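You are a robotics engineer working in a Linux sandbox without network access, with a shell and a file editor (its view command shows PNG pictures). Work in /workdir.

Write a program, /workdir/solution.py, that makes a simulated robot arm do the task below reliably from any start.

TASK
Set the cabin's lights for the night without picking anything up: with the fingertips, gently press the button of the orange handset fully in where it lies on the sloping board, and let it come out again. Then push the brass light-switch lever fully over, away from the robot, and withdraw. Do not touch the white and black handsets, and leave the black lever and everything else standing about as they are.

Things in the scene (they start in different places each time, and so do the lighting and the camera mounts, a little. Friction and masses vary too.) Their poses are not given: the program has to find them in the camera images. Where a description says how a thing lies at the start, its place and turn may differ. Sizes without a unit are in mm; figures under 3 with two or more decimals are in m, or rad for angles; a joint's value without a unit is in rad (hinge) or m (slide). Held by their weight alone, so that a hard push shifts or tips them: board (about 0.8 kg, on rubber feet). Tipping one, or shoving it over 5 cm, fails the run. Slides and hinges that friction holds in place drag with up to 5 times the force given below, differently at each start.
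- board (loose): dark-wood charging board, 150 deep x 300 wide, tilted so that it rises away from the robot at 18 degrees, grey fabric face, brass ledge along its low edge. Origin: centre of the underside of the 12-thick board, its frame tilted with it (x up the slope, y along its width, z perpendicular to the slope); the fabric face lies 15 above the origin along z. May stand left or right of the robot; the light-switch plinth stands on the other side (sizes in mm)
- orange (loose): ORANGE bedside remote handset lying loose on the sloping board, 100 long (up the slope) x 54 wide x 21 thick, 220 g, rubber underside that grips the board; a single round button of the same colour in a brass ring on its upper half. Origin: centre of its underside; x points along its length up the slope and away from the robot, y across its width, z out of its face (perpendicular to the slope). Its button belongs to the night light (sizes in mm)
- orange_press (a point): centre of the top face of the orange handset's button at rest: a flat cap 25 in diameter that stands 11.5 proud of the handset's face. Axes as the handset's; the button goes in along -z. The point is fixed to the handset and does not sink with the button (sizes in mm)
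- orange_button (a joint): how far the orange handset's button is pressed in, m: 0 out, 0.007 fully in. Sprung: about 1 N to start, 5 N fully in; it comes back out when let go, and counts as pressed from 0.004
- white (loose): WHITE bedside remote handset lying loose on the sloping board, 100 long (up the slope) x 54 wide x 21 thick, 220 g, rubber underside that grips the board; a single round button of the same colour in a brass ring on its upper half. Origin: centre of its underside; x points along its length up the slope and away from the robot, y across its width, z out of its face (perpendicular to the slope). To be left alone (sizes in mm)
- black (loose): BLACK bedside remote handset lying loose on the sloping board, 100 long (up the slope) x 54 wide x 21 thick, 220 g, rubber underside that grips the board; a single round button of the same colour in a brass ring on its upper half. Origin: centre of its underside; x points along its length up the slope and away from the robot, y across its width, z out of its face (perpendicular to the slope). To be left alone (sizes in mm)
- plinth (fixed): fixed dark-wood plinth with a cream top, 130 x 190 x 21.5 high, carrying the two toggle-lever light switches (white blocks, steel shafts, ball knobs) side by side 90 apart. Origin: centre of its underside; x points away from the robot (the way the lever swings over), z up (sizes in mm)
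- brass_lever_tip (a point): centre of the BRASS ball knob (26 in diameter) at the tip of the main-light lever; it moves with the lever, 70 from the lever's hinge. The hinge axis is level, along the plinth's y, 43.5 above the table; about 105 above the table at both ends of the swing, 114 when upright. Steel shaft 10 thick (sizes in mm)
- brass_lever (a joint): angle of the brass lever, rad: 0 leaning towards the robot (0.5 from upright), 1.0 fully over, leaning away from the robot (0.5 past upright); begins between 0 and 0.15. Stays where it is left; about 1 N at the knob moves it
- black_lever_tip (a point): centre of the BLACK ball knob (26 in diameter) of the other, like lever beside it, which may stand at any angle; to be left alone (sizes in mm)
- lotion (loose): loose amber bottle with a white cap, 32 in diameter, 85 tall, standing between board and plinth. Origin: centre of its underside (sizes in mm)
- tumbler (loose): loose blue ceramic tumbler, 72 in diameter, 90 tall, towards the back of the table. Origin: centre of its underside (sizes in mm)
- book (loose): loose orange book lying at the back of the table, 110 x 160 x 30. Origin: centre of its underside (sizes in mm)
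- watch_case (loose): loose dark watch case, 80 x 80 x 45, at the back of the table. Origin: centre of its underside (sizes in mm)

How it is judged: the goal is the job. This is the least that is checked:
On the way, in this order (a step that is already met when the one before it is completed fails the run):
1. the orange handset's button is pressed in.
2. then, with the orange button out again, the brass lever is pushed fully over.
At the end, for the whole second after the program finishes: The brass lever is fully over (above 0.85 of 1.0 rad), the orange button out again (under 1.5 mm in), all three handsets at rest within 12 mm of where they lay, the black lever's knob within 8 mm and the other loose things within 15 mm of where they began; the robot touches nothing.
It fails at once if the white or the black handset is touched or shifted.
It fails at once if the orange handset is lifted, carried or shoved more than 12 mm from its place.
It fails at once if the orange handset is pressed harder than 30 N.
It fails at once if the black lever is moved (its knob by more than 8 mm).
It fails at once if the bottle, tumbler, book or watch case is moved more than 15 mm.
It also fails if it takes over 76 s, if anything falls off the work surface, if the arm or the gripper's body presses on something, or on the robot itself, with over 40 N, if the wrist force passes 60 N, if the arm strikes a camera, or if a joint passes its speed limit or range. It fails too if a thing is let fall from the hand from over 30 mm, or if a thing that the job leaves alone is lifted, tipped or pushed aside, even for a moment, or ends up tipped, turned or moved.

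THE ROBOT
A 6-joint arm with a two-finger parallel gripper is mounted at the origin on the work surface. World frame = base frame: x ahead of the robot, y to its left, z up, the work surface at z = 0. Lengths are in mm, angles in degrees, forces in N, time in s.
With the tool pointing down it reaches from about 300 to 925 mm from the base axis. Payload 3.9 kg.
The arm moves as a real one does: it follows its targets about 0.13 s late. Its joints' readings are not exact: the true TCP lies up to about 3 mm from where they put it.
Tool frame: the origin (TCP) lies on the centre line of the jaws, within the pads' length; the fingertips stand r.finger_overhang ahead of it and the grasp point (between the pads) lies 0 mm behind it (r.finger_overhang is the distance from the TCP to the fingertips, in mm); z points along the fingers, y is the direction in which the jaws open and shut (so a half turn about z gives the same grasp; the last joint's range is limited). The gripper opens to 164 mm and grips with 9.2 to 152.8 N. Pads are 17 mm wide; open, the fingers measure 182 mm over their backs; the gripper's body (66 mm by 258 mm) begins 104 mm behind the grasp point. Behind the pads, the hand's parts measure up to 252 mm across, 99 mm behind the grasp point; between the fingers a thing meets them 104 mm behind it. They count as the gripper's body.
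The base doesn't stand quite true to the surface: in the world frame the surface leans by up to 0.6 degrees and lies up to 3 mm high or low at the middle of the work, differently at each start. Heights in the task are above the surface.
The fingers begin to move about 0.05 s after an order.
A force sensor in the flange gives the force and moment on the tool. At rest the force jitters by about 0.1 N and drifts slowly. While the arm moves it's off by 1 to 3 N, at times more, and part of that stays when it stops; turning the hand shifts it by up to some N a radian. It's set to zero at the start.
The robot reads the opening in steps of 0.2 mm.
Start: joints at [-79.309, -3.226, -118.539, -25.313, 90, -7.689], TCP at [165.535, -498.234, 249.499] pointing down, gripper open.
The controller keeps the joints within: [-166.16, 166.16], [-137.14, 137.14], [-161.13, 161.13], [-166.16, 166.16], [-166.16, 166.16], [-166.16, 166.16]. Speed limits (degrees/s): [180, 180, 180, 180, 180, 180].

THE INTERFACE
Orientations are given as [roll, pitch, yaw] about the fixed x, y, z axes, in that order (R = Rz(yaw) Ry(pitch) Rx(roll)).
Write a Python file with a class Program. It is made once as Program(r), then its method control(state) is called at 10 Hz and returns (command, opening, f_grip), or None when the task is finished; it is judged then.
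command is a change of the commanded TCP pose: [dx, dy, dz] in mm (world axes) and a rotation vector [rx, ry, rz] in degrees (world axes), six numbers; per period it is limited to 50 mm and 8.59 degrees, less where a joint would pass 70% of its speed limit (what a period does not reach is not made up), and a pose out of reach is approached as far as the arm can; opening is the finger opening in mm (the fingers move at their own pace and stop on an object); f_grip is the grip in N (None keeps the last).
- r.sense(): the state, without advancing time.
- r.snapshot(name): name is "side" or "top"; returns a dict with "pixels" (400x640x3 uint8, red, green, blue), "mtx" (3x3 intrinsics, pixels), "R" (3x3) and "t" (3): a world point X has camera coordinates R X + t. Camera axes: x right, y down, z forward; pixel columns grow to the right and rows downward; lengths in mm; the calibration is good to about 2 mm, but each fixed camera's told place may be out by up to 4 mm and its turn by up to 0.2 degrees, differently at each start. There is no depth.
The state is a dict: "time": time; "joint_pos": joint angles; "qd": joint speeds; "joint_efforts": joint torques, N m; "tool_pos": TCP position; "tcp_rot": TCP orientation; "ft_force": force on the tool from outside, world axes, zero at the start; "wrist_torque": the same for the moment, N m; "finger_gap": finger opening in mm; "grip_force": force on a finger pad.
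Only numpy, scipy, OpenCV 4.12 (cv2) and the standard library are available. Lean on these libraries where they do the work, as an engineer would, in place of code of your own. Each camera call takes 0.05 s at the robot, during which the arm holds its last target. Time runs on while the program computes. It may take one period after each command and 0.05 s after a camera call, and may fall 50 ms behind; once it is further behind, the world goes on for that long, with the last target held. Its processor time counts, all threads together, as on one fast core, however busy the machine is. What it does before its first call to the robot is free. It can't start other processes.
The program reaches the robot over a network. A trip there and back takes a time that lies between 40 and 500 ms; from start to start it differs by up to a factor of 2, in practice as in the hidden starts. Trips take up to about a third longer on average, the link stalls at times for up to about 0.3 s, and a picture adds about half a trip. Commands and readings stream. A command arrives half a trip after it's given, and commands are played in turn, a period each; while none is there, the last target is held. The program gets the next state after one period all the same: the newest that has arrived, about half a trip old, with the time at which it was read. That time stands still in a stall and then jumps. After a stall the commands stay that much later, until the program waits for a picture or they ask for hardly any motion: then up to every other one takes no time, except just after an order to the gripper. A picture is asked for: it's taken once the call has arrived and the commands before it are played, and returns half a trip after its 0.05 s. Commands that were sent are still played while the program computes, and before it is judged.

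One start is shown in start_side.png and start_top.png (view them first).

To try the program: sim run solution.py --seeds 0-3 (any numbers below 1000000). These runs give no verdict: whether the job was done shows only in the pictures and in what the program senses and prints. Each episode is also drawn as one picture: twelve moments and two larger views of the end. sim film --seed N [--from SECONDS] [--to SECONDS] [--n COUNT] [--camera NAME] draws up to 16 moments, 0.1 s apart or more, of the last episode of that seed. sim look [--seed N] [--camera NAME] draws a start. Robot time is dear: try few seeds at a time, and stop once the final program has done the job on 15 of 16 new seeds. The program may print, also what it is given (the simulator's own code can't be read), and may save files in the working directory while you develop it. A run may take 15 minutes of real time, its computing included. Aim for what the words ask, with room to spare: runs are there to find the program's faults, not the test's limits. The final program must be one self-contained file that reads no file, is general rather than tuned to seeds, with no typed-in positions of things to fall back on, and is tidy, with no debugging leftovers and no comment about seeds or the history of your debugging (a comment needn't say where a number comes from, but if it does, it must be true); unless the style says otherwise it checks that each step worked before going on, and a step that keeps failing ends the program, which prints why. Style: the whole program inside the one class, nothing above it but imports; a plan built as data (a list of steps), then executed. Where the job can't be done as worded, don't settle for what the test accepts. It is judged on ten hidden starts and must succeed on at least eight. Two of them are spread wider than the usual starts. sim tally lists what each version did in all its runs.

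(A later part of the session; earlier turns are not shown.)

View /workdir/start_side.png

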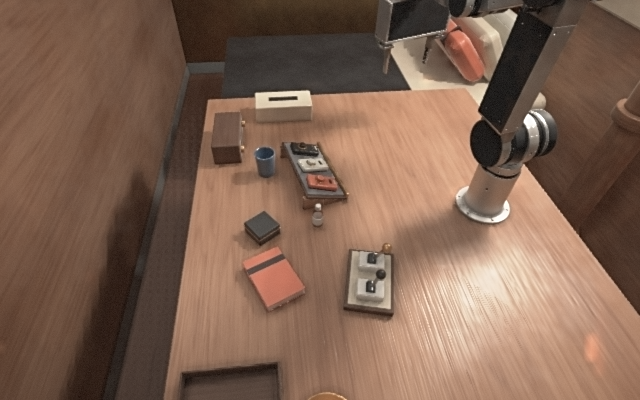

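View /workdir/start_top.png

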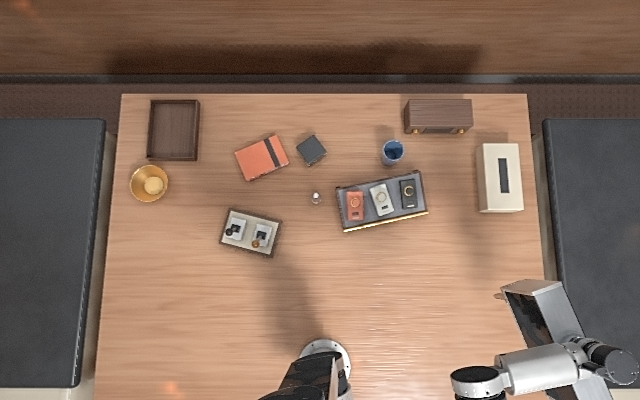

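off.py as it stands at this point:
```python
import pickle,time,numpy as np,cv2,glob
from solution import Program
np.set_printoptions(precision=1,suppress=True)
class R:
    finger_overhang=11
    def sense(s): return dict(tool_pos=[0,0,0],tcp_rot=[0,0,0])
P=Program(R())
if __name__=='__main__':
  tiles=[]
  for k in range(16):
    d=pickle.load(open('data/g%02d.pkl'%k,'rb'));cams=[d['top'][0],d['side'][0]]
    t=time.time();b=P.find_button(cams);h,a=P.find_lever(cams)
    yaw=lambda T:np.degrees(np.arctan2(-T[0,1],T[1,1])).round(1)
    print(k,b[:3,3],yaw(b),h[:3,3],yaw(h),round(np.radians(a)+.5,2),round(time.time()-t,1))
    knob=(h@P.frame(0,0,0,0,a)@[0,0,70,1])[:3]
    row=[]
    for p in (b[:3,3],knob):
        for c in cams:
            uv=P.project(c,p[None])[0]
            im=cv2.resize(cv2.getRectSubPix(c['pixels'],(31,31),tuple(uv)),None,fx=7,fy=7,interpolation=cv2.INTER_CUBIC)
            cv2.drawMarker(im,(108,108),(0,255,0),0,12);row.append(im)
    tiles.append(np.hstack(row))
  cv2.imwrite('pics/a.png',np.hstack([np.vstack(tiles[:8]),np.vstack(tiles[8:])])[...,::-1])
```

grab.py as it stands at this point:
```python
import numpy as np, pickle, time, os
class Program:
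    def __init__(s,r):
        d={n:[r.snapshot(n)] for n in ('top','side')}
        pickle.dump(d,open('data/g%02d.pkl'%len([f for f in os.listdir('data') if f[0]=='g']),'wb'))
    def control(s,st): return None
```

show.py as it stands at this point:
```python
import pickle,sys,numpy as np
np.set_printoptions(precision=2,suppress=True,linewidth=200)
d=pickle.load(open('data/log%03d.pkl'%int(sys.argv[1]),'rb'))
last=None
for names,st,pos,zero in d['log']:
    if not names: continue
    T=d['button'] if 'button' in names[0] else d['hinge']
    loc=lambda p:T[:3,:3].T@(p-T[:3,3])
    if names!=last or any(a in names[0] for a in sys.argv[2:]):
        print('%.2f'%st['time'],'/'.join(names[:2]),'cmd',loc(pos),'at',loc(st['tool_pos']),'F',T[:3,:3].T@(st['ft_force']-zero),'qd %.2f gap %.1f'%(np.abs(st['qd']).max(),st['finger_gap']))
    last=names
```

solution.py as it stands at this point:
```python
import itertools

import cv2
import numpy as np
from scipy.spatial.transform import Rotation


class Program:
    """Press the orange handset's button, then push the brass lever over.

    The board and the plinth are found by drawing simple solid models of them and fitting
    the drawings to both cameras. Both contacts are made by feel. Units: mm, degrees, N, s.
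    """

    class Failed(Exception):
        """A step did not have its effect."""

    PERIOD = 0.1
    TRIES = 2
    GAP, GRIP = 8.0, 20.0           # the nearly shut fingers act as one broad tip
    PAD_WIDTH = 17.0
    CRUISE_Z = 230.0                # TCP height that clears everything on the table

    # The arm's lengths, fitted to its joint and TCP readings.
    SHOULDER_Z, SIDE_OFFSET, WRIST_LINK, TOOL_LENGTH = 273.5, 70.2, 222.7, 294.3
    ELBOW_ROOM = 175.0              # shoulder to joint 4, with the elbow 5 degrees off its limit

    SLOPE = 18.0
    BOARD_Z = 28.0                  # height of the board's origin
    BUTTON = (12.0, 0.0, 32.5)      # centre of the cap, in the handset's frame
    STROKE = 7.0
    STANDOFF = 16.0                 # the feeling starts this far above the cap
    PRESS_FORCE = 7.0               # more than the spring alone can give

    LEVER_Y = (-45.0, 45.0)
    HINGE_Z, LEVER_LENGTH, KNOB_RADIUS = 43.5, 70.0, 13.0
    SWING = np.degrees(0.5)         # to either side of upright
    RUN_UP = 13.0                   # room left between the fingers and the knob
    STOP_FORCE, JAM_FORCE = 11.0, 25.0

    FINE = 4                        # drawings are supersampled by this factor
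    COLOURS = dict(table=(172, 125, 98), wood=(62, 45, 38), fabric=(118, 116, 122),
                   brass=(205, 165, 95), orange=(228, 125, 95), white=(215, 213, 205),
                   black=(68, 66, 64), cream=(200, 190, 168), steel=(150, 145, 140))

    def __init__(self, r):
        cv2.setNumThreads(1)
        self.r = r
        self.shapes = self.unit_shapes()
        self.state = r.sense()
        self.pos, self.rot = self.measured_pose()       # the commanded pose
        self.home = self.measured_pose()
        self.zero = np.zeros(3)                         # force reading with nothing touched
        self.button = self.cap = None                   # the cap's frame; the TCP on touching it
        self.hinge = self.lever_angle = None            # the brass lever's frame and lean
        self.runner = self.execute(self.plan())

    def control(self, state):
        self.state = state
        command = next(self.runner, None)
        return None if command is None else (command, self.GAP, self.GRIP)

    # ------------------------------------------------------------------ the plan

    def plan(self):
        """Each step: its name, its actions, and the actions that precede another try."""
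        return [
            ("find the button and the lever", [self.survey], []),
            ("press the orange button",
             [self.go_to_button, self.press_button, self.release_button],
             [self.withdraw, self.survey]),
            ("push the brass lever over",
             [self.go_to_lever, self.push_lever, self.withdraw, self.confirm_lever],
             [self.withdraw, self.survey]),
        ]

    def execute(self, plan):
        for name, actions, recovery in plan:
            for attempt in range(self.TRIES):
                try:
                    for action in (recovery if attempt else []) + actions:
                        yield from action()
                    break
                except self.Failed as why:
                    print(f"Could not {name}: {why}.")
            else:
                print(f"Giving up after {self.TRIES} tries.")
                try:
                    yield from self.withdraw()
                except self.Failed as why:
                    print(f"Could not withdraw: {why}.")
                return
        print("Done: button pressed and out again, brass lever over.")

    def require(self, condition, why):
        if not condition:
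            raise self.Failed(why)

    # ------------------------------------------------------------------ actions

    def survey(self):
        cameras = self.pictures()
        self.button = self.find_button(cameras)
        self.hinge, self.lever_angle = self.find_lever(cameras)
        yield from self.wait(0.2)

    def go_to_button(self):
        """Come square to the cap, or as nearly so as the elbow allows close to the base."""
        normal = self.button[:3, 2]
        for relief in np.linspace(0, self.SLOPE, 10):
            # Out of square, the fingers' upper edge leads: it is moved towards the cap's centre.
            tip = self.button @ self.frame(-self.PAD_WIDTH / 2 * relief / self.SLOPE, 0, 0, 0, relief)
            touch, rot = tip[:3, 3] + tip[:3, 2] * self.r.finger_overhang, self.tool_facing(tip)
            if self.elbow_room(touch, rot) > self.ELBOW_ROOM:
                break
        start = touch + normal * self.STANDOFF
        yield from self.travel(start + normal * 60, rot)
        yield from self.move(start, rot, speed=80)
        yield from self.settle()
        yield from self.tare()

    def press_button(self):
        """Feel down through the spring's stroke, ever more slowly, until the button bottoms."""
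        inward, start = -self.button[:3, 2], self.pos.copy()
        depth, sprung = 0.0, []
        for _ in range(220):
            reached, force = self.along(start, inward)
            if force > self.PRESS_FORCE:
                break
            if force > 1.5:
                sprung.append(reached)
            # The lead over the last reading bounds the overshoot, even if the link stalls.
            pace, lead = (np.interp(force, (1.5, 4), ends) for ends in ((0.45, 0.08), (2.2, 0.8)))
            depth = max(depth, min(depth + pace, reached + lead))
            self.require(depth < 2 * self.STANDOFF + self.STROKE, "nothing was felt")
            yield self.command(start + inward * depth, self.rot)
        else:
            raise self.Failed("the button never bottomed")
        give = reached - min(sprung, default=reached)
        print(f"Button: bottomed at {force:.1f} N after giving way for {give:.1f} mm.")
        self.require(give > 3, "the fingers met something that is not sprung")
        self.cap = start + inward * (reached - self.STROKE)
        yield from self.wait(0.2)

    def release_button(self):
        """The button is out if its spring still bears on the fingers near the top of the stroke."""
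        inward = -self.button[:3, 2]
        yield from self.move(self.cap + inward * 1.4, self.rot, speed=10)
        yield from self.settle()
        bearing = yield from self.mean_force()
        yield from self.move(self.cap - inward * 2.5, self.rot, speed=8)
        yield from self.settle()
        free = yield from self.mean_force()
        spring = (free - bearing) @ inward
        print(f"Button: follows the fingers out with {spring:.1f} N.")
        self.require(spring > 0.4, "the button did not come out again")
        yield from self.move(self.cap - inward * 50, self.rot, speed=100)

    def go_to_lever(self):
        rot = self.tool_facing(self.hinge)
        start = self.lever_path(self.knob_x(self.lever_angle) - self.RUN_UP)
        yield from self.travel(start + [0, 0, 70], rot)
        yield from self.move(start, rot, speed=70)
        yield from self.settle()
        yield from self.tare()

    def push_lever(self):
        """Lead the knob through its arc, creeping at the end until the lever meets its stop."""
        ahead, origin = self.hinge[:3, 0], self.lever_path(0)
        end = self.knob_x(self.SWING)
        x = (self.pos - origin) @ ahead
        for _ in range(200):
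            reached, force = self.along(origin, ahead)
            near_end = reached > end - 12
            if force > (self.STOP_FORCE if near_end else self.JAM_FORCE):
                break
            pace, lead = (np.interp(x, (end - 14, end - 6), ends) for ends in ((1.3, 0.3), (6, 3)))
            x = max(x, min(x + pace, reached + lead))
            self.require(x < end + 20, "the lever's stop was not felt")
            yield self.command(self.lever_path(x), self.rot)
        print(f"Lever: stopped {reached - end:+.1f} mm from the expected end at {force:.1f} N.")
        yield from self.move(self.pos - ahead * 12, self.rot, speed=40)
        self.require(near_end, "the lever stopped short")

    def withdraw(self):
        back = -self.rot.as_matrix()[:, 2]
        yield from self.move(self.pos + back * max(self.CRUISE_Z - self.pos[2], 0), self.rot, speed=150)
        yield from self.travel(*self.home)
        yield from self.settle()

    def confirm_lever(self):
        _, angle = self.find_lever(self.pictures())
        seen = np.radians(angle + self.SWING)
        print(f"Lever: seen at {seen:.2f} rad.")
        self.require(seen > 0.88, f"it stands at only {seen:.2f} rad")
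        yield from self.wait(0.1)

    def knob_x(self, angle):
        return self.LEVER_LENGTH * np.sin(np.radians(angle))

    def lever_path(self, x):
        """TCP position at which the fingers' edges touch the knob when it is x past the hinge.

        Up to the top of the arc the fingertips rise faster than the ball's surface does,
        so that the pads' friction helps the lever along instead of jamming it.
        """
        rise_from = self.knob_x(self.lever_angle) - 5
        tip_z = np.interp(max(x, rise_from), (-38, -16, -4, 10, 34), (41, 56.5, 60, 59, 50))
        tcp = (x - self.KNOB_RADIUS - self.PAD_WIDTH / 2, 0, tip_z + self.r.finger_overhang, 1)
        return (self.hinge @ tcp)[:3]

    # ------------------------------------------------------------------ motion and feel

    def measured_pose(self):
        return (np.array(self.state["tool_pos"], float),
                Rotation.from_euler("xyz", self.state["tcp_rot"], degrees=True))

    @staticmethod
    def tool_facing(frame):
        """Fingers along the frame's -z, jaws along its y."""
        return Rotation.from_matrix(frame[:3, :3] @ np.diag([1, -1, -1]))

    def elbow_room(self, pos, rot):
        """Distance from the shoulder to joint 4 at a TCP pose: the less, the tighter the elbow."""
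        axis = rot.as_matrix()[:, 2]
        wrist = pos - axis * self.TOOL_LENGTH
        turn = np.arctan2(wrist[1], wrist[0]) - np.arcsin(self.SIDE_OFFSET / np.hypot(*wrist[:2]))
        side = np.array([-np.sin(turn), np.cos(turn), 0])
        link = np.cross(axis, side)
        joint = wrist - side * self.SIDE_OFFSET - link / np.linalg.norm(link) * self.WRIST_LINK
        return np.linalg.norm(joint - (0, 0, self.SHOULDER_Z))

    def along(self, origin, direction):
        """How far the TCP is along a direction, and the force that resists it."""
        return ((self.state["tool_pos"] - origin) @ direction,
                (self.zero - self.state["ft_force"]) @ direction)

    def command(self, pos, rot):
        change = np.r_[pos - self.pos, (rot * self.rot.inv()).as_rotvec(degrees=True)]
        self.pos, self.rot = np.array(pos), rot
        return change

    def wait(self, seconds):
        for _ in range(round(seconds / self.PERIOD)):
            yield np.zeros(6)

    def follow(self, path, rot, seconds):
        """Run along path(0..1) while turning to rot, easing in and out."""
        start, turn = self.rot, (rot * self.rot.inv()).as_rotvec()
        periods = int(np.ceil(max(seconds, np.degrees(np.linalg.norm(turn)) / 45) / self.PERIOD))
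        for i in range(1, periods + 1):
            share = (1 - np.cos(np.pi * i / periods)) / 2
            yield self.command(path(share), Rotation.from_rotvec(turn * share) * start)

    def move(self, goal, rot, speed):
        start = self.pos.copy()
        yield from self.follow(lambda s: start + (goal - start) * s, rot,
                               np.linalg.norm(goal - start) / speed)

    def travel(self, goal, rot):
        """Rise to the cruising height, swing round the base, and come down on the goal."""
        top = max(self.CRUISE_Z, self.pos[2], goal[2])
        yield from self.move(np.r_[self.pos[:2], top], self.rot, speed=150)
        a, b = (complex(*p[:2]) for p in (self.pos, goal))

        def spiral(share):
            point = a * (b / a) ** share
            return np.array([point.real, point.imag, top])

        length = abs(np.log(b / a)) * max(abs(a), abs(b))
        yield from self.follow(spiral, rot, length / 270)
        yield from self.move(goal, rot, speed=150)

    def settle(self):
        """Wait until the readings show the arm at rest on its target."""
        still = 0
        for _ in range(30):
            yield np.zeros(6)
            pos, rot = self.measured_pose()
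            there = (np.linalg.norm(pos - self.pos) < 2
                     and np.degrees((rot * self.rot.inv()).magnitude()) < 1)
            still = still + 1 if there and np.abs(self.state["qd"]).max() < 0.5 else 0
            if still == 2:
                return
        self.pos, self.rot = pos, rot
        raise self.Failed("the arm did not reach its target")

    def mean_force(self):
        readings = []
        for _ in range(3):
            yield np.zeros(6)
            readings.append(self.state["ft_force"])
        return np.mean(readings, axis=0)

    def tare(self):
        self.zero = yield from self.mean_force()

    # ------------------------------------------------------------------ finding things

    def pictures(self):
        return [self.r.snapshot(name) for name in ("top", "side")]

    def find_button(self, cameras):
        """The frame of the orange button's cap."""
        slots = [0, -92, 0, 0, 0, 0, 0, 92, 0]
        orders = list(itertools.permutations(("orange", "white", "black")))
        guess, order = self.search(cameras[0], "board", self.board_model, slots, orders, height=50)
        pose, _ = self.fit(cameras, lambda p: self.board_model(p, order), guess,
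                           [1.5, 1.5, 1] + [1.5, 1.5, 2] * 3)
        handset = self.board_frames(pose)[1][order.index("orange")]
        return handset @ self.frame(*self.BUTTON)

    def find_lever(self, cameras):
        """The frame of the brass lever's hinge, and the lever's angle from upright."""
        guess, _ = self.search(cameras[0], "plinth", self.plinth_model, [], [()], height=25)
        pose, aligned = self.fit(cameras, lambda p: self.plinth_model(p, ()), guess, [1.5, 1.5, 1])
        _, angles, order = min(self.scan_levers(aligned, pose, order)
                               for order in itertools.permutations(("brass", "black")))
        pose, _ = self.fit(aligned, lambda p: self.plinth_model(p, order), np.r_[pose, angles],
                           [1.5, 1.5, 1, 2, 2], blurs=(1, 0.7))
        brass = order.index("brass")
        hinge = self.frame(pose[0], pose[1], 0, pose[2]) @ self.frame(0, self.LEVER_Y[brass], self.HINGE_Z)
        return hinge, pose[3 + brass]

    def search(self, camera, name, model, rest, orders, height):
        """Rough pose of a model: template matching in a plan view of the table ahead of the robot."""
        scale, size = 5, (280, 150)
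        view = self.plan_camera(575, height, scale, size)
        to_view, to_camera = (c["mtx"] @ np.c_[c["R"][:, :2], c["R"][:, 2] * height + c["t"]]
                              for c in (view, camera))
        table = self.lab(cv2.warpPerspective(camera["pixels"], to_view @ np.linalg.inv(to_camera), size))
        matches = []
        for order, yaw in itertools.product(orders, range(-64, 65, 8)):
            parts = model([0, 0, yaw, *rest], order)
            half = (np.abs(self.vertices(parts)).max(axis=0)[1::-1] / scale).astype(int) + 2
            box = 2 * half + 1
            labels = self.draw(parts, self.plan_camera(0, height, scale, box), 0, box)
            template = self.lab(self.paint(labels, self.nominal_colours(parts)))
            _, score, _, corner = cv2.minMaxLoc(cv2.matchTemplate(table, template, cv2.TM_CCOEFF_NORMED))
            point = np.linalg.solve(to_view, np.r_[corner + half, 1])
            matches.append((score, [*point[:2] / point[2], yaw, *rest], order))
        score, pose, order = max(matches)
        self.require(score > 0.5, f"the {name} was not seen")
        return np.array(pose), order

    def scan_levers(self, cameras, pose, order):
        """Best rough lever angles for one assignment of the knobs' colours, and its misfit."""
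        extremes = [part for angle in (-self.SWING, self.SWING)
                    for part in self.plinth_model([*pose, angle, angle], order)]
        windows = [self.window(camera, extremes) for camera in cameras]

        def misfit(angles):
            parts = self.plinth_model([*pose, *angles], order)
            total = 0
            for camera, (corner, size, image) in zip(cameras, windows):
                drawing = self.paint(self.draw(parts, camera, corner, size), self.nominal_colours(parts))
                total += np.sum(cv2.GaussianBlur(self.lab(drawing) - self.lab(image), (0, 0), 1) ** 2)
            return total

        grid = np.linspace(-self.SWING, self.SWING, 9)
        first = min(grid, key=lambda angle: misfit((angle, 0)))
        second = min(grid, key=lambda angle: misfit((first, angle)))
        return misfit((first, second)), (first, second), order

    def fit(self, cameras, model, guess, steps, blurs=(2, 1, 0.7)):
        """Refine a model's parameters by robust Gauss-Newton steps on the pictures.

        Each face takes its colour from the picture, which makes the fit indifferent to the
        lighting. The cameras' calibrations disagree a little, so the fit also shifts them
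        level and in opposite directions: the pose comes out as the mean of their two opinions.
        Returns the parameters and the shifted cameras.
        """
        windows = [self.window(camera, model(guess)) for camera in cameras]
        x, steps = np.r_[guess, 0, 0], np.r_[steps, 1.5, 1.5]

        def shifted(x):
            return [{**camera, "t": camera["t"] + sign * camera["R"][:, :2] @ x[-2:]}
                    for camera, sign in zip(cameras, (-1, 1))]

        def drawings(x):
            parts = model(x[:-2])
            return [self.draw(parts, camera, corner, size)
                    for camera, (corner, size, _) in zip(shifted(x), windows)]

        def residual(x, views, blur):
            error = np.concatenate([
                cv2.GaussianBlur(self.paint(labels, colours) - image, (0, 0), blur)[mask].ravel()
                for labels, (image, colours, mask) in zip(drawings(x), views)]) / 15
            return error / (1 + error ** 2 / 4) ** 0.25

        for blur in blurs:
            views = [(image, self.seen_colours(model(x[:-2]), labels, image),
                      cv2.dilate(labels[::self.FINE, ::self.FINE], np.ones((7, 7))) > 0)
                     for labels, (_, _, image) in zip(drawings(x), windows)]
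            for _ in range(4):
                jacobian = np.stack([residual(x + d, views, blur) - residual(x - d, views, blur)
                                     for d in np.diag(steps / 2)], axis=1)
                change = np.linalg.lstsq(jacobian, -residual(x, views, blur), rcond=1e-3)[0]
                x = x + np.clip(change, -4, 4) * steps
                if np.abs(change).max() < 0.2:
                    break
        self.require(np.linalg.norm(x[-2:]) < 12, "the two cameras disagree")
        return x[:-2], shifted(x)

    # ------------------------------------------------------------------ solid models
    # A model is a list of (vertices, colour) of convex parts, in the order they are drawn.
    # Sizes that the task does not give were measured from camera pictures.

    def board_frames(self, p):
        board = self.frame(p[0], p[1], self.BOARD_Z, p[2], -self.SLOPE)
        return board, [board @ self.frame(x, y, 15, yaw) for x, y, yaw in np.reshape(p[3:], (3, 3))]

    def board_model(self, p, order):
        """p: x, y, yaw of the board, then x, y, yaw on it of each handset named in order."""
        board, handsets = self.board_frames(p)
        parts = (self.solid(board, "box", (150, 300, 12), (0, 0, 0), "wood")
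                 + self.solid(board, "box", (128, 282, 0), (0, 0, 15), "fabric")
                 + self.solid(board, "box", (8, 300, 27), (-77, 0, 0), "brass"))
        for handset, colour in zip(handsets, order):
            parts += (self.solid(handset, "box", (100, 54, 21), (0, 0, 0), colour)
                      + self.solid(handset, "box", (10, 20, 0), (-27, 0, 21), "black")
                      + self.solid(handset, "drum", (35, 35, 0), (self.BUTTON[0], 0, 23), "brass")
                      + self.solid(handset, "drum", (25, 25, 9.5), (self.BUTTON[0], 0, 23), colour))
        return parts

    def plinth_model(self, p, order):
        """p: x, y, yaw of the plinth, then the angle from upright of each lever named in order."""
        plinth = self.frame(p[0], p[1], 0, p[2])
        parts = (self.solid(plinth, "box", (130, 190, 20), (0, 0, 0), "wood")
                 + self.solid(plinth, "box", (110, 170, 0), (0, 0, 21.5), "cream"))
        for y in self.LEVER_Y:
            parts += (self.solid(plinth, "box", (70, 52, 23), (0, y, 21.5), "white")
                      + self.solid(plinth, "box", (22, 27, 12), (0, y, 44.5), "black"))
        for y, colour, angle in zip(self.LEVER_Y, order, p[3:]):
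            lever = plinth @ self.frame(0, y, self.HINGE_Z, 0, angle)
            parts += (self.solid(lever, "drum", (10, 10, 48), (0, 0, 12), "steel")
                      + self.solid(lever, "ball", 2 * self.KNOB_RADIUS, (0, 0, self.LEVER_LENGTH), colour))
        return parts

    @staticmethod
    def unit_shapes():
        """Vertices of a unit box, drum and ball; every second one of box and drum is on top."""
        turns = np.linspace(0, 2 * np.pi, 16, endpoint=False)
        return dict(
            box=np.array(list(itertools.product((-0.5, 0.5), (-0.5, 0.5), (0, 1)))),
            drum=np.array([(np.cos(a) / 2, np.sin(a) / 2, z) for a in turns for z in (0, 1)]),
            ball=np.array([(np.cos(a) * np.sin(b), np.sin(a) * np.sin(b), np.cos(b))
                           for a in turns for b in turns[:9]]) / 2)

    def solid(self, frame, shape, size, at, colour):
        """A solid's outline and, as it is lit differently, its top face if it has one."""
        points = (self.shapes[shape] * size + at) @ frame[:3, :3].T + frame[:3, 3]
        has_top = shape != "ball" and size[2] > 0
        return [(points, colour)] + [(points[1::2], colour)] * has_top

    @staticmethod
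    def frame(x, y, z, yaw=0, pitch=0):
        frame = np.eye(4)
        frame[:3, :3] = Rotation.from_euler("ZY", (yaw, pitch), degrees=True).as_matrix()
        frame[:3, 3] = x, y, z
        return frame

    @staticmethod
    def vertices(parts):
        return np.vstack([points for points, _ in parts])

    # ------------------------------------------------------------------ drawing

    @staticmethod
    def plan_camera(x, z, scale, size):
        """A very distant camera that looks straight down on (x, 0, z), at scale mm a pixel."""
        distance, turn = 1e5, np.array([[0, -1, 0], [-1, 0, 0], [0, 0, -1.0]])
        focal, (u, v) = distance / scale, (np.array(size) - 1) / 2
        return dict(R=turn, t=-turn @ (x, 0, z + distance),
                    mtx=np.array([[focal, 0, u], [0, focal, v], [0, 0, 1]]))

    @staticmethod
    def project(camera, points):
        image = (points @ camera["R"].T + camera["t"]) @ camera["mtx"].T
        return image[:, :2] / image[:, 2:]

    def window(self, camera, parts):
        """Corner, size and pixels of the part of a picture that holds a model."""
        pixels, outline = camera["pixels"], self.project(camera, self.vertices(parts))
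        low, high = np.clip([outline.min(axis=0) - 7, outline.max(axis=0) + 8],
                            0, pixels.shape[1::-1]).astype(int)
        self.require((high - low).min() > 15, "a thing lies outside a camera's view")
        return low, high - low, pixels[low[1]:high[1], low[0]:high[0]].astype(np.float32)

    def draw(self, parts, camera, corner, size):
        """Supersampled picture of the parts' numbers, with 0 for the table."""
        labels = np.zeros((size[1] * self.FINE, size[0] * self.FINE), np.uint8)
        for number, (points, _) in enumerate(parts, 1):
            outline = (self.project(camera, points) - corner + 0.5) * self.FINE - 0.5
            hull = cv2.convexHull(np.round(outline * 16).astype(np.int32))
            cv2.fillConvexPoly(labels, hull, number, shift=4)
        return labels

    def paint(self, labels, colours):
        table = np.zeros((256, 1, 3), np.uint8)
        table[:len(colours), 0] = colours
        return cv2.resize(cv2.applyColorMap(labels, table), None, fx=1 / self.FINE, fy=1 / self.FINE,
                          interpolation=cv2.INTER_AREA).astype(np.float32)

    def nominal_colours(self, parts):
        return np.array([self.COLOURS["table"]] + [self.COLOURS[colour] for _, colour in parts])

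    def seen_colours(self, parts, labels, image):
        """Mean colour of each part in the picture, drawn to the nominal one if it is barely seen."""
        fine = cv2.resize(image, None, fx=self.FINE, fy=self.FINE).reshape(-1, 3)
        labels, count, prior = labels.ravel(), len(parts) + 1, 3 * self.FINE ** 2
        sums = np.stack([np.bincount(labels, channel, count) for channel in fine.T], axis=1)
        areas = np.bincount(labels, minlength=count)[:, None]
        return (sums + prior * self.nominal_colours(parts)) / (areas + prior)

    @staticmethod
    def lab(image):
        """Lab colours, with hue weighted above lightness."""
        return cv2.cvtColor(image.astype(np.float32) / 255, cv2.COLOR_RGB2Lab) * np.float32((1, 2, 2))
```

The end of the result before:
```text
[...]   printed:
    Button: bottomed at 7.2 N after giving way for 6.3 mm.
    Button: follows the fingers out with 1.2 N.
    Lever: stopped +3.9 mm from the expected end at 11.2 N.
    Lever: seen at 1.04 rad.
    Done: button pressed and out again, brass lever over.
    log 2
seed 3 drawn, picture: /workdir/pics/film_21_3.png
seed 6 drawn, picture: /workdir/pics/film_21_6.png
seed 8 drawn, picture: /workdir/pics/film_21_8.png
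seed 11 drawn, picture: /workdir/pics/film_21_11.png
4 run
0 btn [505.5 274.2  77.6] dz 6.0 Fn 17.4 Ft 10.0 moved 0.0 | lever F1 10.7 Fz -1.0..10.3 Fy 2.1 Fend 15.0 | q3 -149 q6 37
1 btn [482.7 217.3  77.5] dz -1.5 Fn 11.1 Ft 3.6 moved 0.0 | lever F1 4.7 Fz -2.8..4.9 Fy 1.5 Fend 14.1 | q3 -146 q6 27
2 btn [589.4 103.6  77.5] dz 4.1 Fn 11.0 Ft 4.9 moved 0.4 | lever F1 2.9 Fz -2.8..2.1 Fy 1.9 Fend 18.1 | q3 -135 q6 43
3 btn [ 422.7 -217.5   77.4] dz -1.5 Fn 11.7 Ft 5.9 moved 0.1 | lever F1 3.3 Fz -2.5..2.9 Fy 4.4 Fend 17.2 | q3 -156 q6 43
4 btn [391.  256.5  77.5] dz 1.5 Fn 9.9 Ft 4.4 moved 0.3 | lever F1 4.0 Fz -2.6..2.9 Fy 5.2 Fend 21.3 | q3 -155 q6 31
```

```bash
cd /workdir; python3 show.py 4 press push | awk 'NR%2==0' | cut -c1-130; sim film --seed 8 --from 10 --to 40 --n 12 --camera side
```

View /workdir/pics/film_21_3.png

```text
2.54 go_to_button/travel cmd [-239.78 -714.32  282.25] at [-241.37 -714.84  282.82] F [ 0.21 -0.02 -0.09] qd 0.07 gap 164.1
6.83 go_to_button/move cmd [-1.12 -0.   84.69] at [ 22.83   2.22 158.63] F [7.95 0.28 0.43] qd 40.34 gap 8.0
8.41 go_to_button/tare cmd [-1.12 -0.   26.97] at [-0.8  -0.35 27.69] F [ 7.24 -0.56 -1.49] qd 0.10 gap 8.0
8.80 press_button cmd [-1.12  0.   26.07] at [-0.93 -0.45 27.49] F [-0.02 -0.33 -0.1 ] qd 0.08 gap 8.0
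8.99 press_button cmd [-1.12 -0.   25.28] at [-0.93 -0.44 27.48] F [ 0.01 -0.08  0.1 ] qd 0.05 gap 8.0
9.23 press_button cmd [-1.12 -0.   25.06] at [-0.85 -0.37 27.26] F [-0.13 -0.01  0.03] qd 1.30 gap 8.0
9.40 press_button cmd [-1.12 -0.   24.31] at [-0.95 -0.44 26.51] F [ 0.14  0.06 -0.03] qd 1.41 gap 8.0
9.65 press_button cmd [-1.12  0.   23.58] at [-0.96 -0.43 25.78] F [-0.41  0.69  0.05] qd 0.48 gap 8.0
9.84 press_button cmd [-1.12  0.   23.1 ] at [-0.95 -0.42 25.3 ] F [0.14 0.55 0.25] qd 1.23 gap 8.0
10.03 press_button cmd [-1.12  0.   22.44] at [-0.9  -0.43 24.64] F [ 0.01  0.25 -0.  ] qd 1.33 gap 8.0
10.24 press_button cmd [-1.12 -0.   21.77] at [-0.95 -0.42 23.97] F [-0.2   0.28 -0.04] qd 0.79 gap 8.0
10.45 press_button cmd [-1.12  0.   21.2 ] at [-0.9  -0.43 23.4 ] F [-0.25  0.13  0.23] qd 1.09 gap 8.0
10.64 press_button cmd [-1.12  0.   20.51] at [-0.92 -0.39 22.71] F [ 0.25 -0.14  0.38] qd 1.22 gap 8.0
10.83 press_button cmd [-1.12  0.   19.96] at [-0.92 -0.4  22.16] F [ 0.08 -0.15  0.28] qd 0.88 gap 8.0
11.02 press_button cmd [-1.12  0.   19.4 ] at [-0.92 -0.44 21.6 ] F [0.4  0.5  0.23] qd 0.98 gap 8.0
11.18 press_button cmd [-1.12 -0.   18.95] at [-0.92 -0.48 21.06] F [-0.13  0.23 -0.21] qd 1.17 gap 8.0
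11.42 press_button cmd [-1.12 -0.   18.26] at [-0.96 -0.46 20.46] F [-0.13  0.32 -0.14] qd 0.41 gap 8.0
11.65 press_button cmd [-1.12 -0.   17.77] at [-0.93 -0.39 19.97] F [ 0.11  0.11 -0.72] qd 1.18 gap 8.0
11.82 press_button cmd [-1.12  0.   17.07] at [-0.96 -0.41 19.27] F [-0.06 -0.15 -0.19] qd 1.38 gap 8.0
12.03 press_button cmd [-1.12  0.   16.47] at [-0.98 -0.43 18.67] F [-0.29 -0.2  -0.05] qd 0.84 gap 8.0
12.22 press_button cmd [-1.12  0.   15.91] at [-0.93 -0.41 18.11] F [ 0.21  0.25 -0.27] qd 1.09 gap 8.0
12.45 press_button cmd [-1.12 -0.   15.09] at [-0.96 -0.42 17.29] F [ 0.15 -0.17  0.25] qd 0.97 gap 8.0
12.63 press_button cmd [-1.12 -0.   14.65] at [-0.96 -0.42 16.85] F [-0.13  0.12 -0.03] qd 0.89 gap 8.0
12.84 press_button cmd [-1.12 -0.   13.98] at [-0.94 -0.44 16.16] F [ 0.2  -0.   -0.08] qd 1.35 gap 8.0
13.04 press_button cmd [-1.12 -0.   13.28] at [-0.94 -0.44 15.48] F [ 0.14  0.11 -0.42] qd 0.83 gap 8.0
13.23 press_button cmd [-1.12 -0.   12.82] at [-0.96 -0.4  15.02] F [ 0.06  0.17 -0.68] qd 0.91 gap 8.0
13.40 press_button cmd [-1.12 -0.   12.16] at [-0.97 -0.43 14.36] F [ 0.07 -0.18 -0.43] qd 1.33 gap 8.0
13.62 press_button cmd [-1.12  0.   11.46] at [-0.97 -0.45 13.66] F [0.38 0.14 0.05] qd 0.79 gap 8.0
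13.83 press_button cmd [-1.12  0.   10.88] at [-0.98 -0.45 13.08] F [0.21 0.38 0.01] qd 1.17 gap 8.0
14.05 press_button cmd [-1.12  0.   10.16] at [-0.99 -0.45 12.36] F [-0.29  0.3   0.82] qd 1.18 gap 8.0
14.22 press_button cmd [-1.12 -0.    9.63] at [-1.03 -0.44 11.83] F [0.12 0.08 0.94] qd 1.00 gap 8.0
14.44 press_button cmd [-1.12  0.    9.01] at [-0.99 -0.44 11.21] F [0.49 0.09 1.19] qd 1.19 gap 8.0
14.65 press_button cmd [-1.12  0.    8.53] at [-1.05 -0.46 10.5 ] F [0.81 0.42 1.91] qd 0.94 gap 8.0
14.81 press_button cmd [-1.12 -0.    8.09] at [-1.06 -0.46 10.05] F [1.08 0.54 1.94] qd 0.91 gap 8.0
15.03 press_button cmd [-1.12 -0.    7.72] at [-1.1  -0.47  9.41] F [1.22 0.78 2.4 ] qd 0.83 gap 8.0
15.20 press_button cmd [-1.12  0.    7.64] at [-1.07 -0.46  9.06] F [1.24 0.45 3.08] qd 0.52 gap 8.0
15.39 press_button cmd [-1.12 -0.    7.26] at [-1.08 -0.47  8.55] F [0.46 0.34 3.13] qd 0.71 gap 8.0
15.64 press_button cmd [-1.12 -0.    7.14] at [-1.05 -0.44  8.15] F [0.4  0.31 3.63] qd 0.26 gap 8.0
15.84 press_button cmd [-1.12 -0.    6.9 ] at [-1.03 -0.45  7.94] F [-0.01  0.18  3.53] qd 0.54 gap 8.0
16.02 press_button cmd [-1.12 -0.    6.72] at [-1.02 -0.45  7.71] F [0.47 0.23 3.36] qd 0.38 gap 8.0
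16.19 press_button cmd [-1.12  0.    6.48] at [-1.   -0.44  7.61] F [-0.06 -0.16  3.23] qd 0.23 gap 8.0
16.44 press_button cmd [-1.12  0.    6.48] at [-1.   -0.42  7.37] F [-0.23 -0.26  4.22] qd 0.32 gap 8.0
16.62 press_button cmd [-1.12  0.    6.37] at [-1.02 -0.41  7.2 ] F [-0.45 -0.07  3.96] qd 0.43 gap 8.0
16.83 press_button cmd [-1.12 -0.    6.21] at [-0.96 -0.41  6.99] F [-0.62 -0.17  4.  ] qd 0.12 gap 8.0
16.97 press_button cmd [-1.12 -0.    6.15] at [-0.96 -0.43  6.95] F [-0.62  0.07  4.21] qd 0.15 gap 8.0
17.23 press_button cmd [-1.12 -0.    6.  ] at [-0.99 -0.43  6.8 ] F [-0.63  0.06  4.37] qd 0.31 gap 8.0
17.37 press_button cmd [-1.12  0.    5.91] at [-0.99 -0.45  6.71] F [-0.65 -0.05  4.07] qd 0.17 gap 8.0
17.60 press_button cmd [-1.12 -0.    5.81] at [-0.95 -0.44  6.61] F [-1.01 -0.15  4.31] qd 0.18 gap 8.0
17.78 press_button cmd [-1.12 -0.    5.7 ] at [-0.99 -0.41  6.5 ] F [-1.13  0.12  4.28] qd 0.10 gap 8.0
18.04 press_button cmd [-1.12 -0.    5.61] at [-0.92 -0.46  6.39] F [-1.09 -0.02  4.38] qd 0.20 gap 8.0
18.19 press_button cmd [-1.12  0.    5.48] at [-0.99 -0.44  6.28] F [-1.29  0.04  4.21] qd 0.30 gap 8.0
18.39 press_button cmd [-1.12 -0.    5.39] at [-1.01 -0.42  6.19] F [-1.15 -0.11  4.44] qd 0.07 gap 8.0
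18.62 press_button cmd [-1.12  0.    5.31] at [-0.94 -0.43  6.08] F [-0.74 -0.01  4.45] qd 0.27 gap 8.0
18.81 press_button cmd [-1.12 -0.    5.17] at [-0.95 -0.43  5.97] F [-1.05 -0.36  4.49] qd 0.25 gap 8.0
18.99 press_button cmd [-1.12  0.    5.1 ] at [-0.94 -0.41  5.9 ] F [-1.09 -0.15  4.35] qd 0.03 gap 8.0
19.23 press_button cmd [-1.12  0.    5.  ] at [-0.96 -0.42  5.77] F [-1.07  0.28  4.42] qd 0.22 gap 8.0
19.44 press_button cmd [-1.12  0.    4.88] at [-0.9  -0.44  5.68] F [-1.59 -0.08  6.17] qd 0.13 gap 8.0
19.64 press_button cmd [-1.12 -0.    4.83] at [-0.92 -0.38  5.63] F [-1.81 -0.35  6.79] qd 0.18 gap 8.0
19.81 press_button/wait cmd [-1.12 -0.    4.83] at [-0.9  -0.4   5.55] F [-2.57 -0.8   8.37] qd 0.35 gap 8.0
20.52 release_button/settle cmd [-1.12  0.   11.18] at [-0.94 -0.44  5.78] F [-1.9  -0.21  4.52] qd 2.39 gap 8.0
21.64 release_button/move cmd [-1.12  0.   11.55] at [-0.68 -0.4  11.77] F [ 0.19 -0.45  0.58] qd 0.10 gap 8.0
22.75 release_button/mean_force cmd [-1.12 -0.   15.08] at [-1.1  -0.48 15.51] F [ 0.15 -0.05 -0.94] qd 0.08 gap 8.0
23.53 go_to_lever/travel cmd [-216.62  483.56   97.82] at [-203.46  486.29   51.  ] F [ 0.56 -0.27 -2.6 ] qd 17.23 gap 8.0
26.43 go_to_lever/travel cmd [-66.2    0.   180.43] at [-56.84  73.47 186.88] F [ 0.42  2.18 -1.31] qd 10.92 gap 8.0
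27.94 go_to_lever/settle cmd [-66.2    0.    52.92] at [-65.92  -0.53  93.39] F [-0.21 -0.25 -0.64] qd 19.99 gap 8.0
29.02 push_lever cmd [-64.9   -0.    52.92] at [-66.12  -0.47  53.47] F [-0.03 -0.27 -0.13] qd 0.10 gap 8.0
29.24 push_lever cmd [-62.3    0.    52.92] at [-66.11  -0.5   53.46] F [-0.37 -0.28 -0.24] qd 0.10 gap 8.0
29.43 push_lever cmd [-60.14   0.    52.92] at [-66.14  -0.43  53.38] F [-0.05  0.07  0.14] qd 0.27 gap 8.0
29.62 push_lever cmd [-59.08   0.    52.92] at [-65.08  -0.72  52.97] F [ 0.1  -0.6  -0.05] qd 2.09 gap 8.0
29.84 push_lever cmd [-56.48  -0.    54.13] at [-61.88  -0.67  53.25] F [-0.37 -0.15 -0.59] qd 1.97 gap 8.0
30.02 push_lever cmd [-54.33   0.    55.65] at [-60.33  -0.52  53.37] F [-0.46 -0.41 -0.12] qd 0.60 gap 8.0
30.24 push_lever cmd [-52.76   0.    56.75] at [-58.29  -0.46  53.64] F [-0.28 -0.33 -0.54] qd 1.94 gap 8.0
30.45 push_lever cmd [-50.16  -0.    58.58] at [-55.63  -0.45  55.2 ] F [-0.13  0.31 -0.51] qd 2.10 gap 8.0
30.62 push_lever cmd [-48.19   0.    59.97] at [-54.19  -0.46  56.21] F [-0.15  0.08 -0.72] qd 1.27 gap 8.0
30.82 push_lever cmd [-46.29  -0.    61.31] at [-52.29  -0.45  57.56] F [-0.28  0.14 -1.01] qd 2.43 gap 8.0
31.04 push_lever cmd [-43.69   0.    63.14] at [-49.59  -0.46  59.42] F [-0.14  0.25 -0.88] qd 2.05 gap 8.0
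31.22 push_lever cmd [-42.37   0.    64.07] at [-48.37  -0.4   60.24] F [-2.27 -0.3  -2.05] qd 1.72 gap 8.0
31.45 push_lever cmd [-39.88  -0.    65.82] at [-45.62  -0.49  62.21] F [-1.84 -0.18 -2.37] qd 2.52 gap 8.0
31.58 push_lever cmd [-37.88   0.    67.23] at [-43.88  -0.43  63.41] F [-1.08  0.31 -2.02] qd 2.27 gap 8.0
31.85 push_lever cmd [-35.68   0.    68.03] at [-41.61  -0.51  65.08] F [-2.02  0.39 -2.38] qd 2.08 gap 8.0
32.01 push_lever cmd [-33.69   0.    68.61] at [-39.69  -0.5   66.45] F [-1.25  0.22 -2.56] qd 2.09 gap 8.0
32.25 push_lever cmd [-31.24   0.    69.33] at [-37.24  -0.48  67.98] F [-1.78  0.46 -2.04] qd 1.86 gap 8.0
32.44 push_lever cmd [-29.1    0.    69.95] at [-35.07  -0.52  68.76] F [-2.62 -0.13 -0.94] qd 1.81 gap 8.0
32.63 push_lever cmd [-26.89   0.    70.59] at [-32.89  -0.56  69.5 ] F [-3.65  0.69  0.58] qd 2.10 gap 8.0
32.85 push_lever cmd [-24.53  -0.    70.93] at [-30.45  -0.55  70.25] F [-3.76  0.1   2.5 ] qd 1.79 gap 8.0
33.04 push_lever cmd [-22.44  -0.    70.78] at [-28.44  -0.54  70.79] F [-3.65  0.48  2.87] qd 1.79 gap 8.0
33.24 push_lever cmd [-20.19   0.    70.62] at [-26.19  -0.5   71.31] F [-3.09  0.3   2.62] qd 1.93 gap 8.0
33.40 push_lever cmd [-18.38   0.    70.49] at [-24.38  -0.46  71.4 ] F [-3.28  0.46  2.28] qd 1.60 gap 8.0
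33.65 push_lever cmd [-15.78  -0.    70.31] at [-21.69  -0.45  71.21] F [-3.11  0.12  2.05] qd 1.66 gap 8.0
33.82 push_lever cmd [-13.9    0.    70.17] at [-19.9   -0.44  71.12] F [-3.    0.35  2.18] qd 1.44 gap 8.0
34.02 push_lever cmd [-11.87   0.    70.03] at [-17.87  -0.38  70.94] F [-2.82  0.16  2.21] qd 1.82 gap 8.0
34.24 push_lever cmd [-9.27 -0.   69.16] at [-15.23  -0.41  70.76] F [-2.71  0.28  2.05] qd 1.48 gap 8.0
34.43 push_lever cmd [-7.26  0.   68.41] at [-13.26  -0.42  70.65] F [-2.77  0.6   2.13] qd 1.44 gap 8.0
34.65 push_lever cmd [-4.94  0.   67.54] at [-10.94  -0.38  70.25] F [-2.18  0.82  1.41] qd 1.78 gap 8.0
34.84 push_lever cmd [-2.66 -0.   66.68] at [-8.66 -0.39 69.43] F [-2.34  0.48  1.92] qd 1.64 gap 8.0
35.02 push_lever cmd [-0.89 -0.   66.02] at [-6.83 -0.39 68.73] F [-2.09 -0.05  1.76] qd 1.49 gap 8.0
35.19 push_lever cmd [ 0.3  -0.   65.57] at [-4.89 -0.41 68.03] F [-2.45  0.17  1.68] qd 1.63 gap 8.0
35.45 push_lever cmd [ 2.22 -0.   64.86] at [-2.13 -0.37 66.93] F [-2.8   0.66  2.14] qd 1.35 gap 8.0
35.63 push_lever cmd [ 3.68 -0.   64.31] at [-0.41 -0.37 66.23] F [-2.1   0.01  1.27] qd 1.11 gap 8.0
35.85 push_lever cmd [ 4.62 -0.   63.96] at [ 1.02 -0.36 65.78] F [-1.96  0.4   1.51] qd 1.18 gap 8.0
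36.04 push_lever cmd [ 5.52  0.   63.62] at [ 2.63 -0.36 65.15] F [-2.15  0.31  1.63] qd 1.01 gap 8.0
36.23 push_lever cmd [ 6.21  0.   63.36] at [ 3.87 -0.36 64.72] F [-2.17  0.79  1.47] qd 0.82 gap 8.0
36.42 push_lever cmd [ 6.81 -0.   63.13] at [ 4.87 -0.42 64.4 ] F [-2.01  0.55  1.18] qd 0.65 gap 8.0
36.65 push_lever cmd [ 7.41 -0.   62.91] at [ 5.78 -0.43 64.  ] F [-2.36  0.19  1.4 ] qd 0.51 gap 8.0
36.79 push_lever cmd [ 8.01  0.   62.68] at [ 6.29 -0.48 63.87] F [-2.19  0.46  1.74] qd 0.51 gap 8.0
37.03 push_lever cmd [ 8.61 -0.   62.46] at [ 7.05 -0.43 63.63] F [-2.21  0.14  1.68] qd 0.47 gap 8.0
37.25 push_lever cmd [ 9.21  0.   62.23] at [ 7.73 -0.4  63.39] F [-2.06  0.33  1.24] qd 0.45 gap 8.0
37.45 push_lever cmd [ 9.81  0.   62.01] at [ 8.35 -0.43 63.18] F [-1.81  0.04  1.39] qd 0.43 gap 8.0
37.62 push_lever cmd [10.41 -0.   61.78] at [ 8.83 -0.39 62.94] F [-2.46 -0.21  1.43] qd 0.37 gap 8.0
37.82 push_lever cmd [11.01  0.   61.56] at [ 9.48 -0.43 62.8 ] F [-2.55  0.34  1.26] qd 0.38 gap 8.0
38.02 push_lever cmd [11.61 -0.   61.33] at [10.05 -0.44 62.57] F [-2.45  0.07  1.55] qd 0.50 gap 8.0
38.24 push_lever cmd [12.21 -0.   61.11] at [10.75 -0.46 62.31] F [-2.15  0.13  1.45] qd 0.44 gap 8.0
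38.42 push_lever cmd [12.81  0.   61.  ] at [11.31 -0.45 62.13] F [-1.96  0.37  1.46] qd 0.43 gap 8.0
38.63 push_lever cmd [13.41 -0.   61.  ] at [11.9  -0.44 61.84] F [-1.69  0.36  1.71] qd 0.44 gap 8.0
38.83 push_lever cmd [14.01 -0.   61.  ] at [12.4  -0.45 61.55] F [-1.68  0.18  1.48] qd 0.49 gap 8.0
39.04 push_lever cmd [14.61  0.   61.  ] at [13.03 -0.46 61.5 ] F [-1.87  0.16  1.07] qd 0.45 gap 8.0
39.20 push_lever cmd [15.21 -0.   61.  ] at [13.44 -0.4  61.42] F [-2.21  0.6   0.64] qd 0.45 gap 8.0
39.44 push_lever cmd [15.81  0.   61.  ] at [14.11 -0.43 61.38] F [-2.38  0.09 -0.51] qd 0.48 gap 8.0
39.64 push_lever cmd [16.41  0.   61.  ] at [14.65 -0.46 61.31] F [-3.04 -0.19 -1.26] qd 0.41 gap 8.0
39.80 push_lever cmd [17.01 -0.   61.  ] at [15.05 -0.38 61.23] F [-3.27 -0.21 -1.89] qd 0.44 gap 8.0
40.05 push_lever cmd [17.61  0.   61.  ] at [15.78 -0.38 61.2 ] F [-3.38 -0.18 -3.04] qd 0.45 gap 8.0
40.24 push_lever cmd [18.21 -0.   61.  ] at [16.41 -0.43 61.3 ] F [-3.16  0.01 -3.33] qd 0.50 gap 8.0
40.44 push_lever cmd [18.81 -0.   61.  ] at [16.88 -0.42 61.27] F [-6.1   0.47 -2.34] qd 0.32 gap 8.0
40.62 push_lever cmd [19.41  0.   61.  ] at [17.05 -0.49 61.11] F [-10.82   1.54   0.97] qd 0.40 gap 8.0
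40.84 push_lever/move cmd [13.41 -0.   61.  ] at [17.28 -0.55 61.  ] F [-16.03   3.11   5.29] qd 0.39 gap 8.0
41.05 push_lever/move cmd [ 7.41 -0.   61.  ] at [17.48 -0.65 60.9 ] F [-21.29   5.17   9.26] qd 0.38 gap 8.0
41.97 withdraw/travel cmd [  7.41  -0.   195.99] at [  7.33  -0.25 105.34] F [ 0.62  0.17 -1.14] qd 32.86 gap 8.0
44.34 withdraw/travel cmd [-406.12 -270.54  205.49] at [-333.98 -256.49  206.26] F [-6.12 -1.3  -0.55] qd 27.23 gap 8.0
45.13 confirm_lever/wait cmd [-406.12 -270.54  205.49] at [-405.8  -270.95  206.01] F [-7.02 -0.53 -0.37] qd 0.09 gap 8.0
picture: /workdir/pics/part_1_8.png
```

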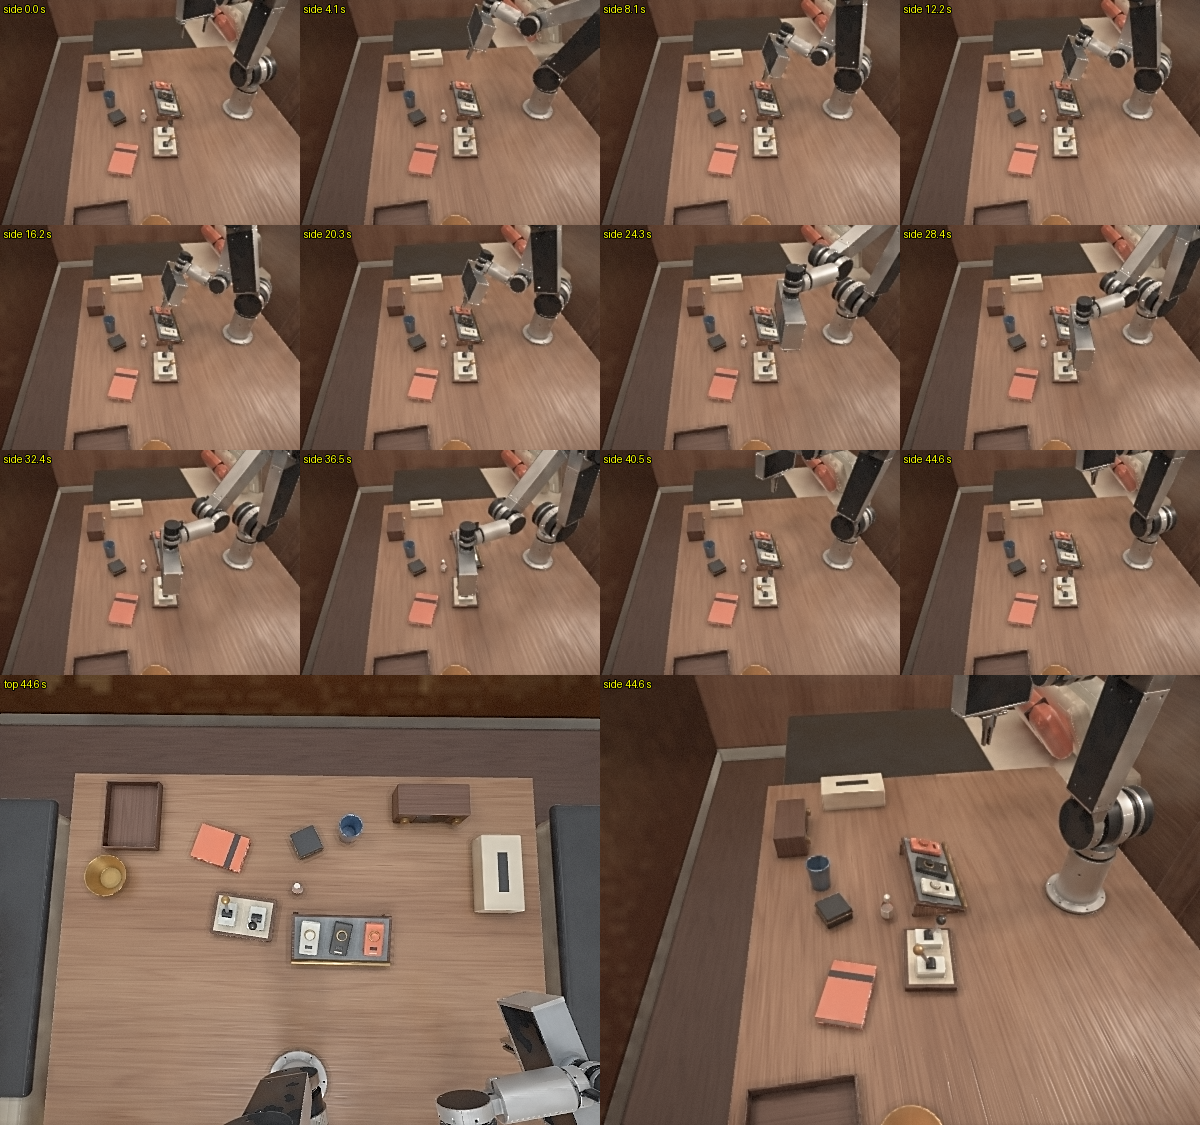

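```bash
cd /workdir; cat > ed.py <<'E'
s=open('solution.py').read()
def rep(a,b):
    global s
    assert s.count(a)==1,a
    s=s.replace(a,b)
rep('''        self.zero = yield from self.mean_force()
''','''        """Take the present force as zero and the present reading as the commanded position."""
        self.zero = yield from self.mean_force()
        self.pos = self.measured_pose()[0]
''')
rep('''    RUN_UP = 13.0                   # room left between the fingers and the knob
    STOP_FORCE, JAM_FORCE = 11.0, 25.0
''','''    KNOB_AHEAD = 18.0               # from the TCP to the centre of the knob it is pushing
    RUN_UP = 15.0                   # the push starts this far short of the knob
    STOP_FORCE, JAM_FORCE = 10.0, 25.0
''')
rep("x - self.KNOB_RADIUS - self.PAD_WIDTH / 2, 0","x - self.KNOB_AHEAD, 0")
rep("(end - 14, end - 6), ends) for ends in ((1.3, 0.3), (6, 3)))","(end - 12, end - 4), ends) for ends in ((1.4, 0.2), (7, 3)))")
rep("near_end = reached > end - 12","near_end = reached > end - 10")
rep('''            yield self.command(self.lever_path(x), self.rot)
''','''            yield self.command(self.lever_path(x), self.rot)
        else:
            raise self.Failed("the fingers made no headway")
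''')
rep("for _ in range(200):","for _ in range(220):")
rep("self.require(x < end + 20,","self.require(x < end + 16,")
open('solution.py','w').write(s)
E
python3 ed.py; cat > aug.py <<'E'
from off import *
from multiprocessing import Pool
def job(k):
    rng=np.random.default_rng(k)
    if k<16: d=pickle.load(open('data/g%02d.pkl'%k,'rb'));cams=[d['top'][0],d['side'][0]]
    else: cams=pickle.load(open('data/log%03d.pkl'%(k-16),'rb'))['pics'][-1]
    b0=P.find_button(cams);h0,a0=P.find_lever(cams);out=[]
    for gain in (.45,.65,1.35,1.7):
        cast=rng.uniform(.85,1.15,3)
        cs=[]
        for c in cams:
            e=rng.uniform(-3,3,3)
            cs.append({**c,'pixels':np.clip(c['pixels']*gain*cast*rng.uniform(.85,1.15)+rng.normal(0,3,c['pixels'].shape),0,255).astype(np.uint8)})
        try:
            b=P.find_button(cs);h,a=P.find_lever(cs)
            out.append('%5.1f %5.1f %5.2f'%(np.linalg.norm((b-b0)[:3,3]),np.linalg.norm((h-h0)[:3,3]),np.radians(a-a0)))
        except P.Failed as e: out.append(str(e))
    return '%2d '%k+' | '.join(out)
print('\n'.join(Pool(4).map(job,range(21))))
E
OPENBLAS_NUM_THREADS=1 python3 aug.py
```

```text
 0   0.2   0.0 -0.01 |   0.1   0.0 -0.01 |   0.2   0.0 -0.00 |   1.0   0.3  0.02
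 1   0.4   0.0 -0.06 |   0.6   0.0 -0.02 |   0.2   0.4  0.01 |   0.5   0.8  0.00
 2   0.2   0.0 -0.01 |   0.1   0.1  0.00 |   2.7   0.0  0.00 |   2.6   0.2  0.01
 3   0.4   0.1 -0.00 |   0.2   0.0  0.00 |   0.1   0.0  0.00 |   0.5   0.5 -0.00
 4   0.4   0.1 -0.01 |   0.1   0.1 -0.00 |   0.7   0.1  0.00 |   0.5   0.2  0.00
 5   0.5   0.1 -0.07 |   0.1   0.0 -0.01 |   0.1   0.5 -0.00 |   0.4   0.4 -0.00
 6   0.5   0.5 -0.10 |   0.2   0.1 -0.06 |   0.5   0.0  0.00 |   0.7   0.5  0.00
 7   0.3   0.0 -0.01 |   0.4   0.1 -0.00 |   0.1   0.1 -0.00 |   0.7   0.1 -0.00
 8   0.2   0.0  0.00 |   0.4   0.1  0.00 |   0.2   0.0  0.00 |   0.5   0.1  0.01
 9   0.5   0.0 -0.01 |   0.5   0.0 -0.01 |   0.4   0.4  0.00 |   0.9   0.7  0.01
10   2.2   0.2 -0.00 |   0.2   0.1 -0.00 |   0.5   0.2  0.00 |   1.7   0.5  0.01
11   0.5   0.1 -0.00 |   0.2   0.1 -0.01 |  12.9   0.2  0.01 | the plinth was not seen
12   0.4   0.1 -0.01 |   0.2   0.1 -0.00 |   1.2   1.1 -0.01 |   1.2   0.9 -0.01
13   1.1   0.1 -0.00 |   1.2   0.1 -0.00 |   0.2   0.7 -0.01 |   0.5   0.9 -0.00
14   0.4   0.2 -0.01 |   0.5   0.1 -0.05 |   0.2   0.1  0.00 | the plinth was not seen
15   0.7   0.1 -0.01 |   0.3   0.1 -0.01 |   0.8   0.4 -0.00 | the board was not seen
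16   0.2   0.1 -0.01 |   0.1   0.0 -0.00 |   0.1   0.1 -0.00 |   0.5   0.2  0.00
17   0.2   0.1 -0.02 |   0.1   0.0 -0.01 |   0.1   0.1  0.01 | the board was not seen
18   0.5   0.3 -0.07 |   0.1   0.1 -0.02 |   0.2   0.2  0.01 |   0.2   0.5 -0.01
19   0.1   0.0  0.00 |   0.0   0.0 -0.00 |   0.2   0.1 -0.00 |   0.1   0.1  0.00
20   0.1   0.1 -0.01 |   0.4   0.1 -0.00 |   0.1   0.1  0.00 |   0.1   0.2  0.00
```

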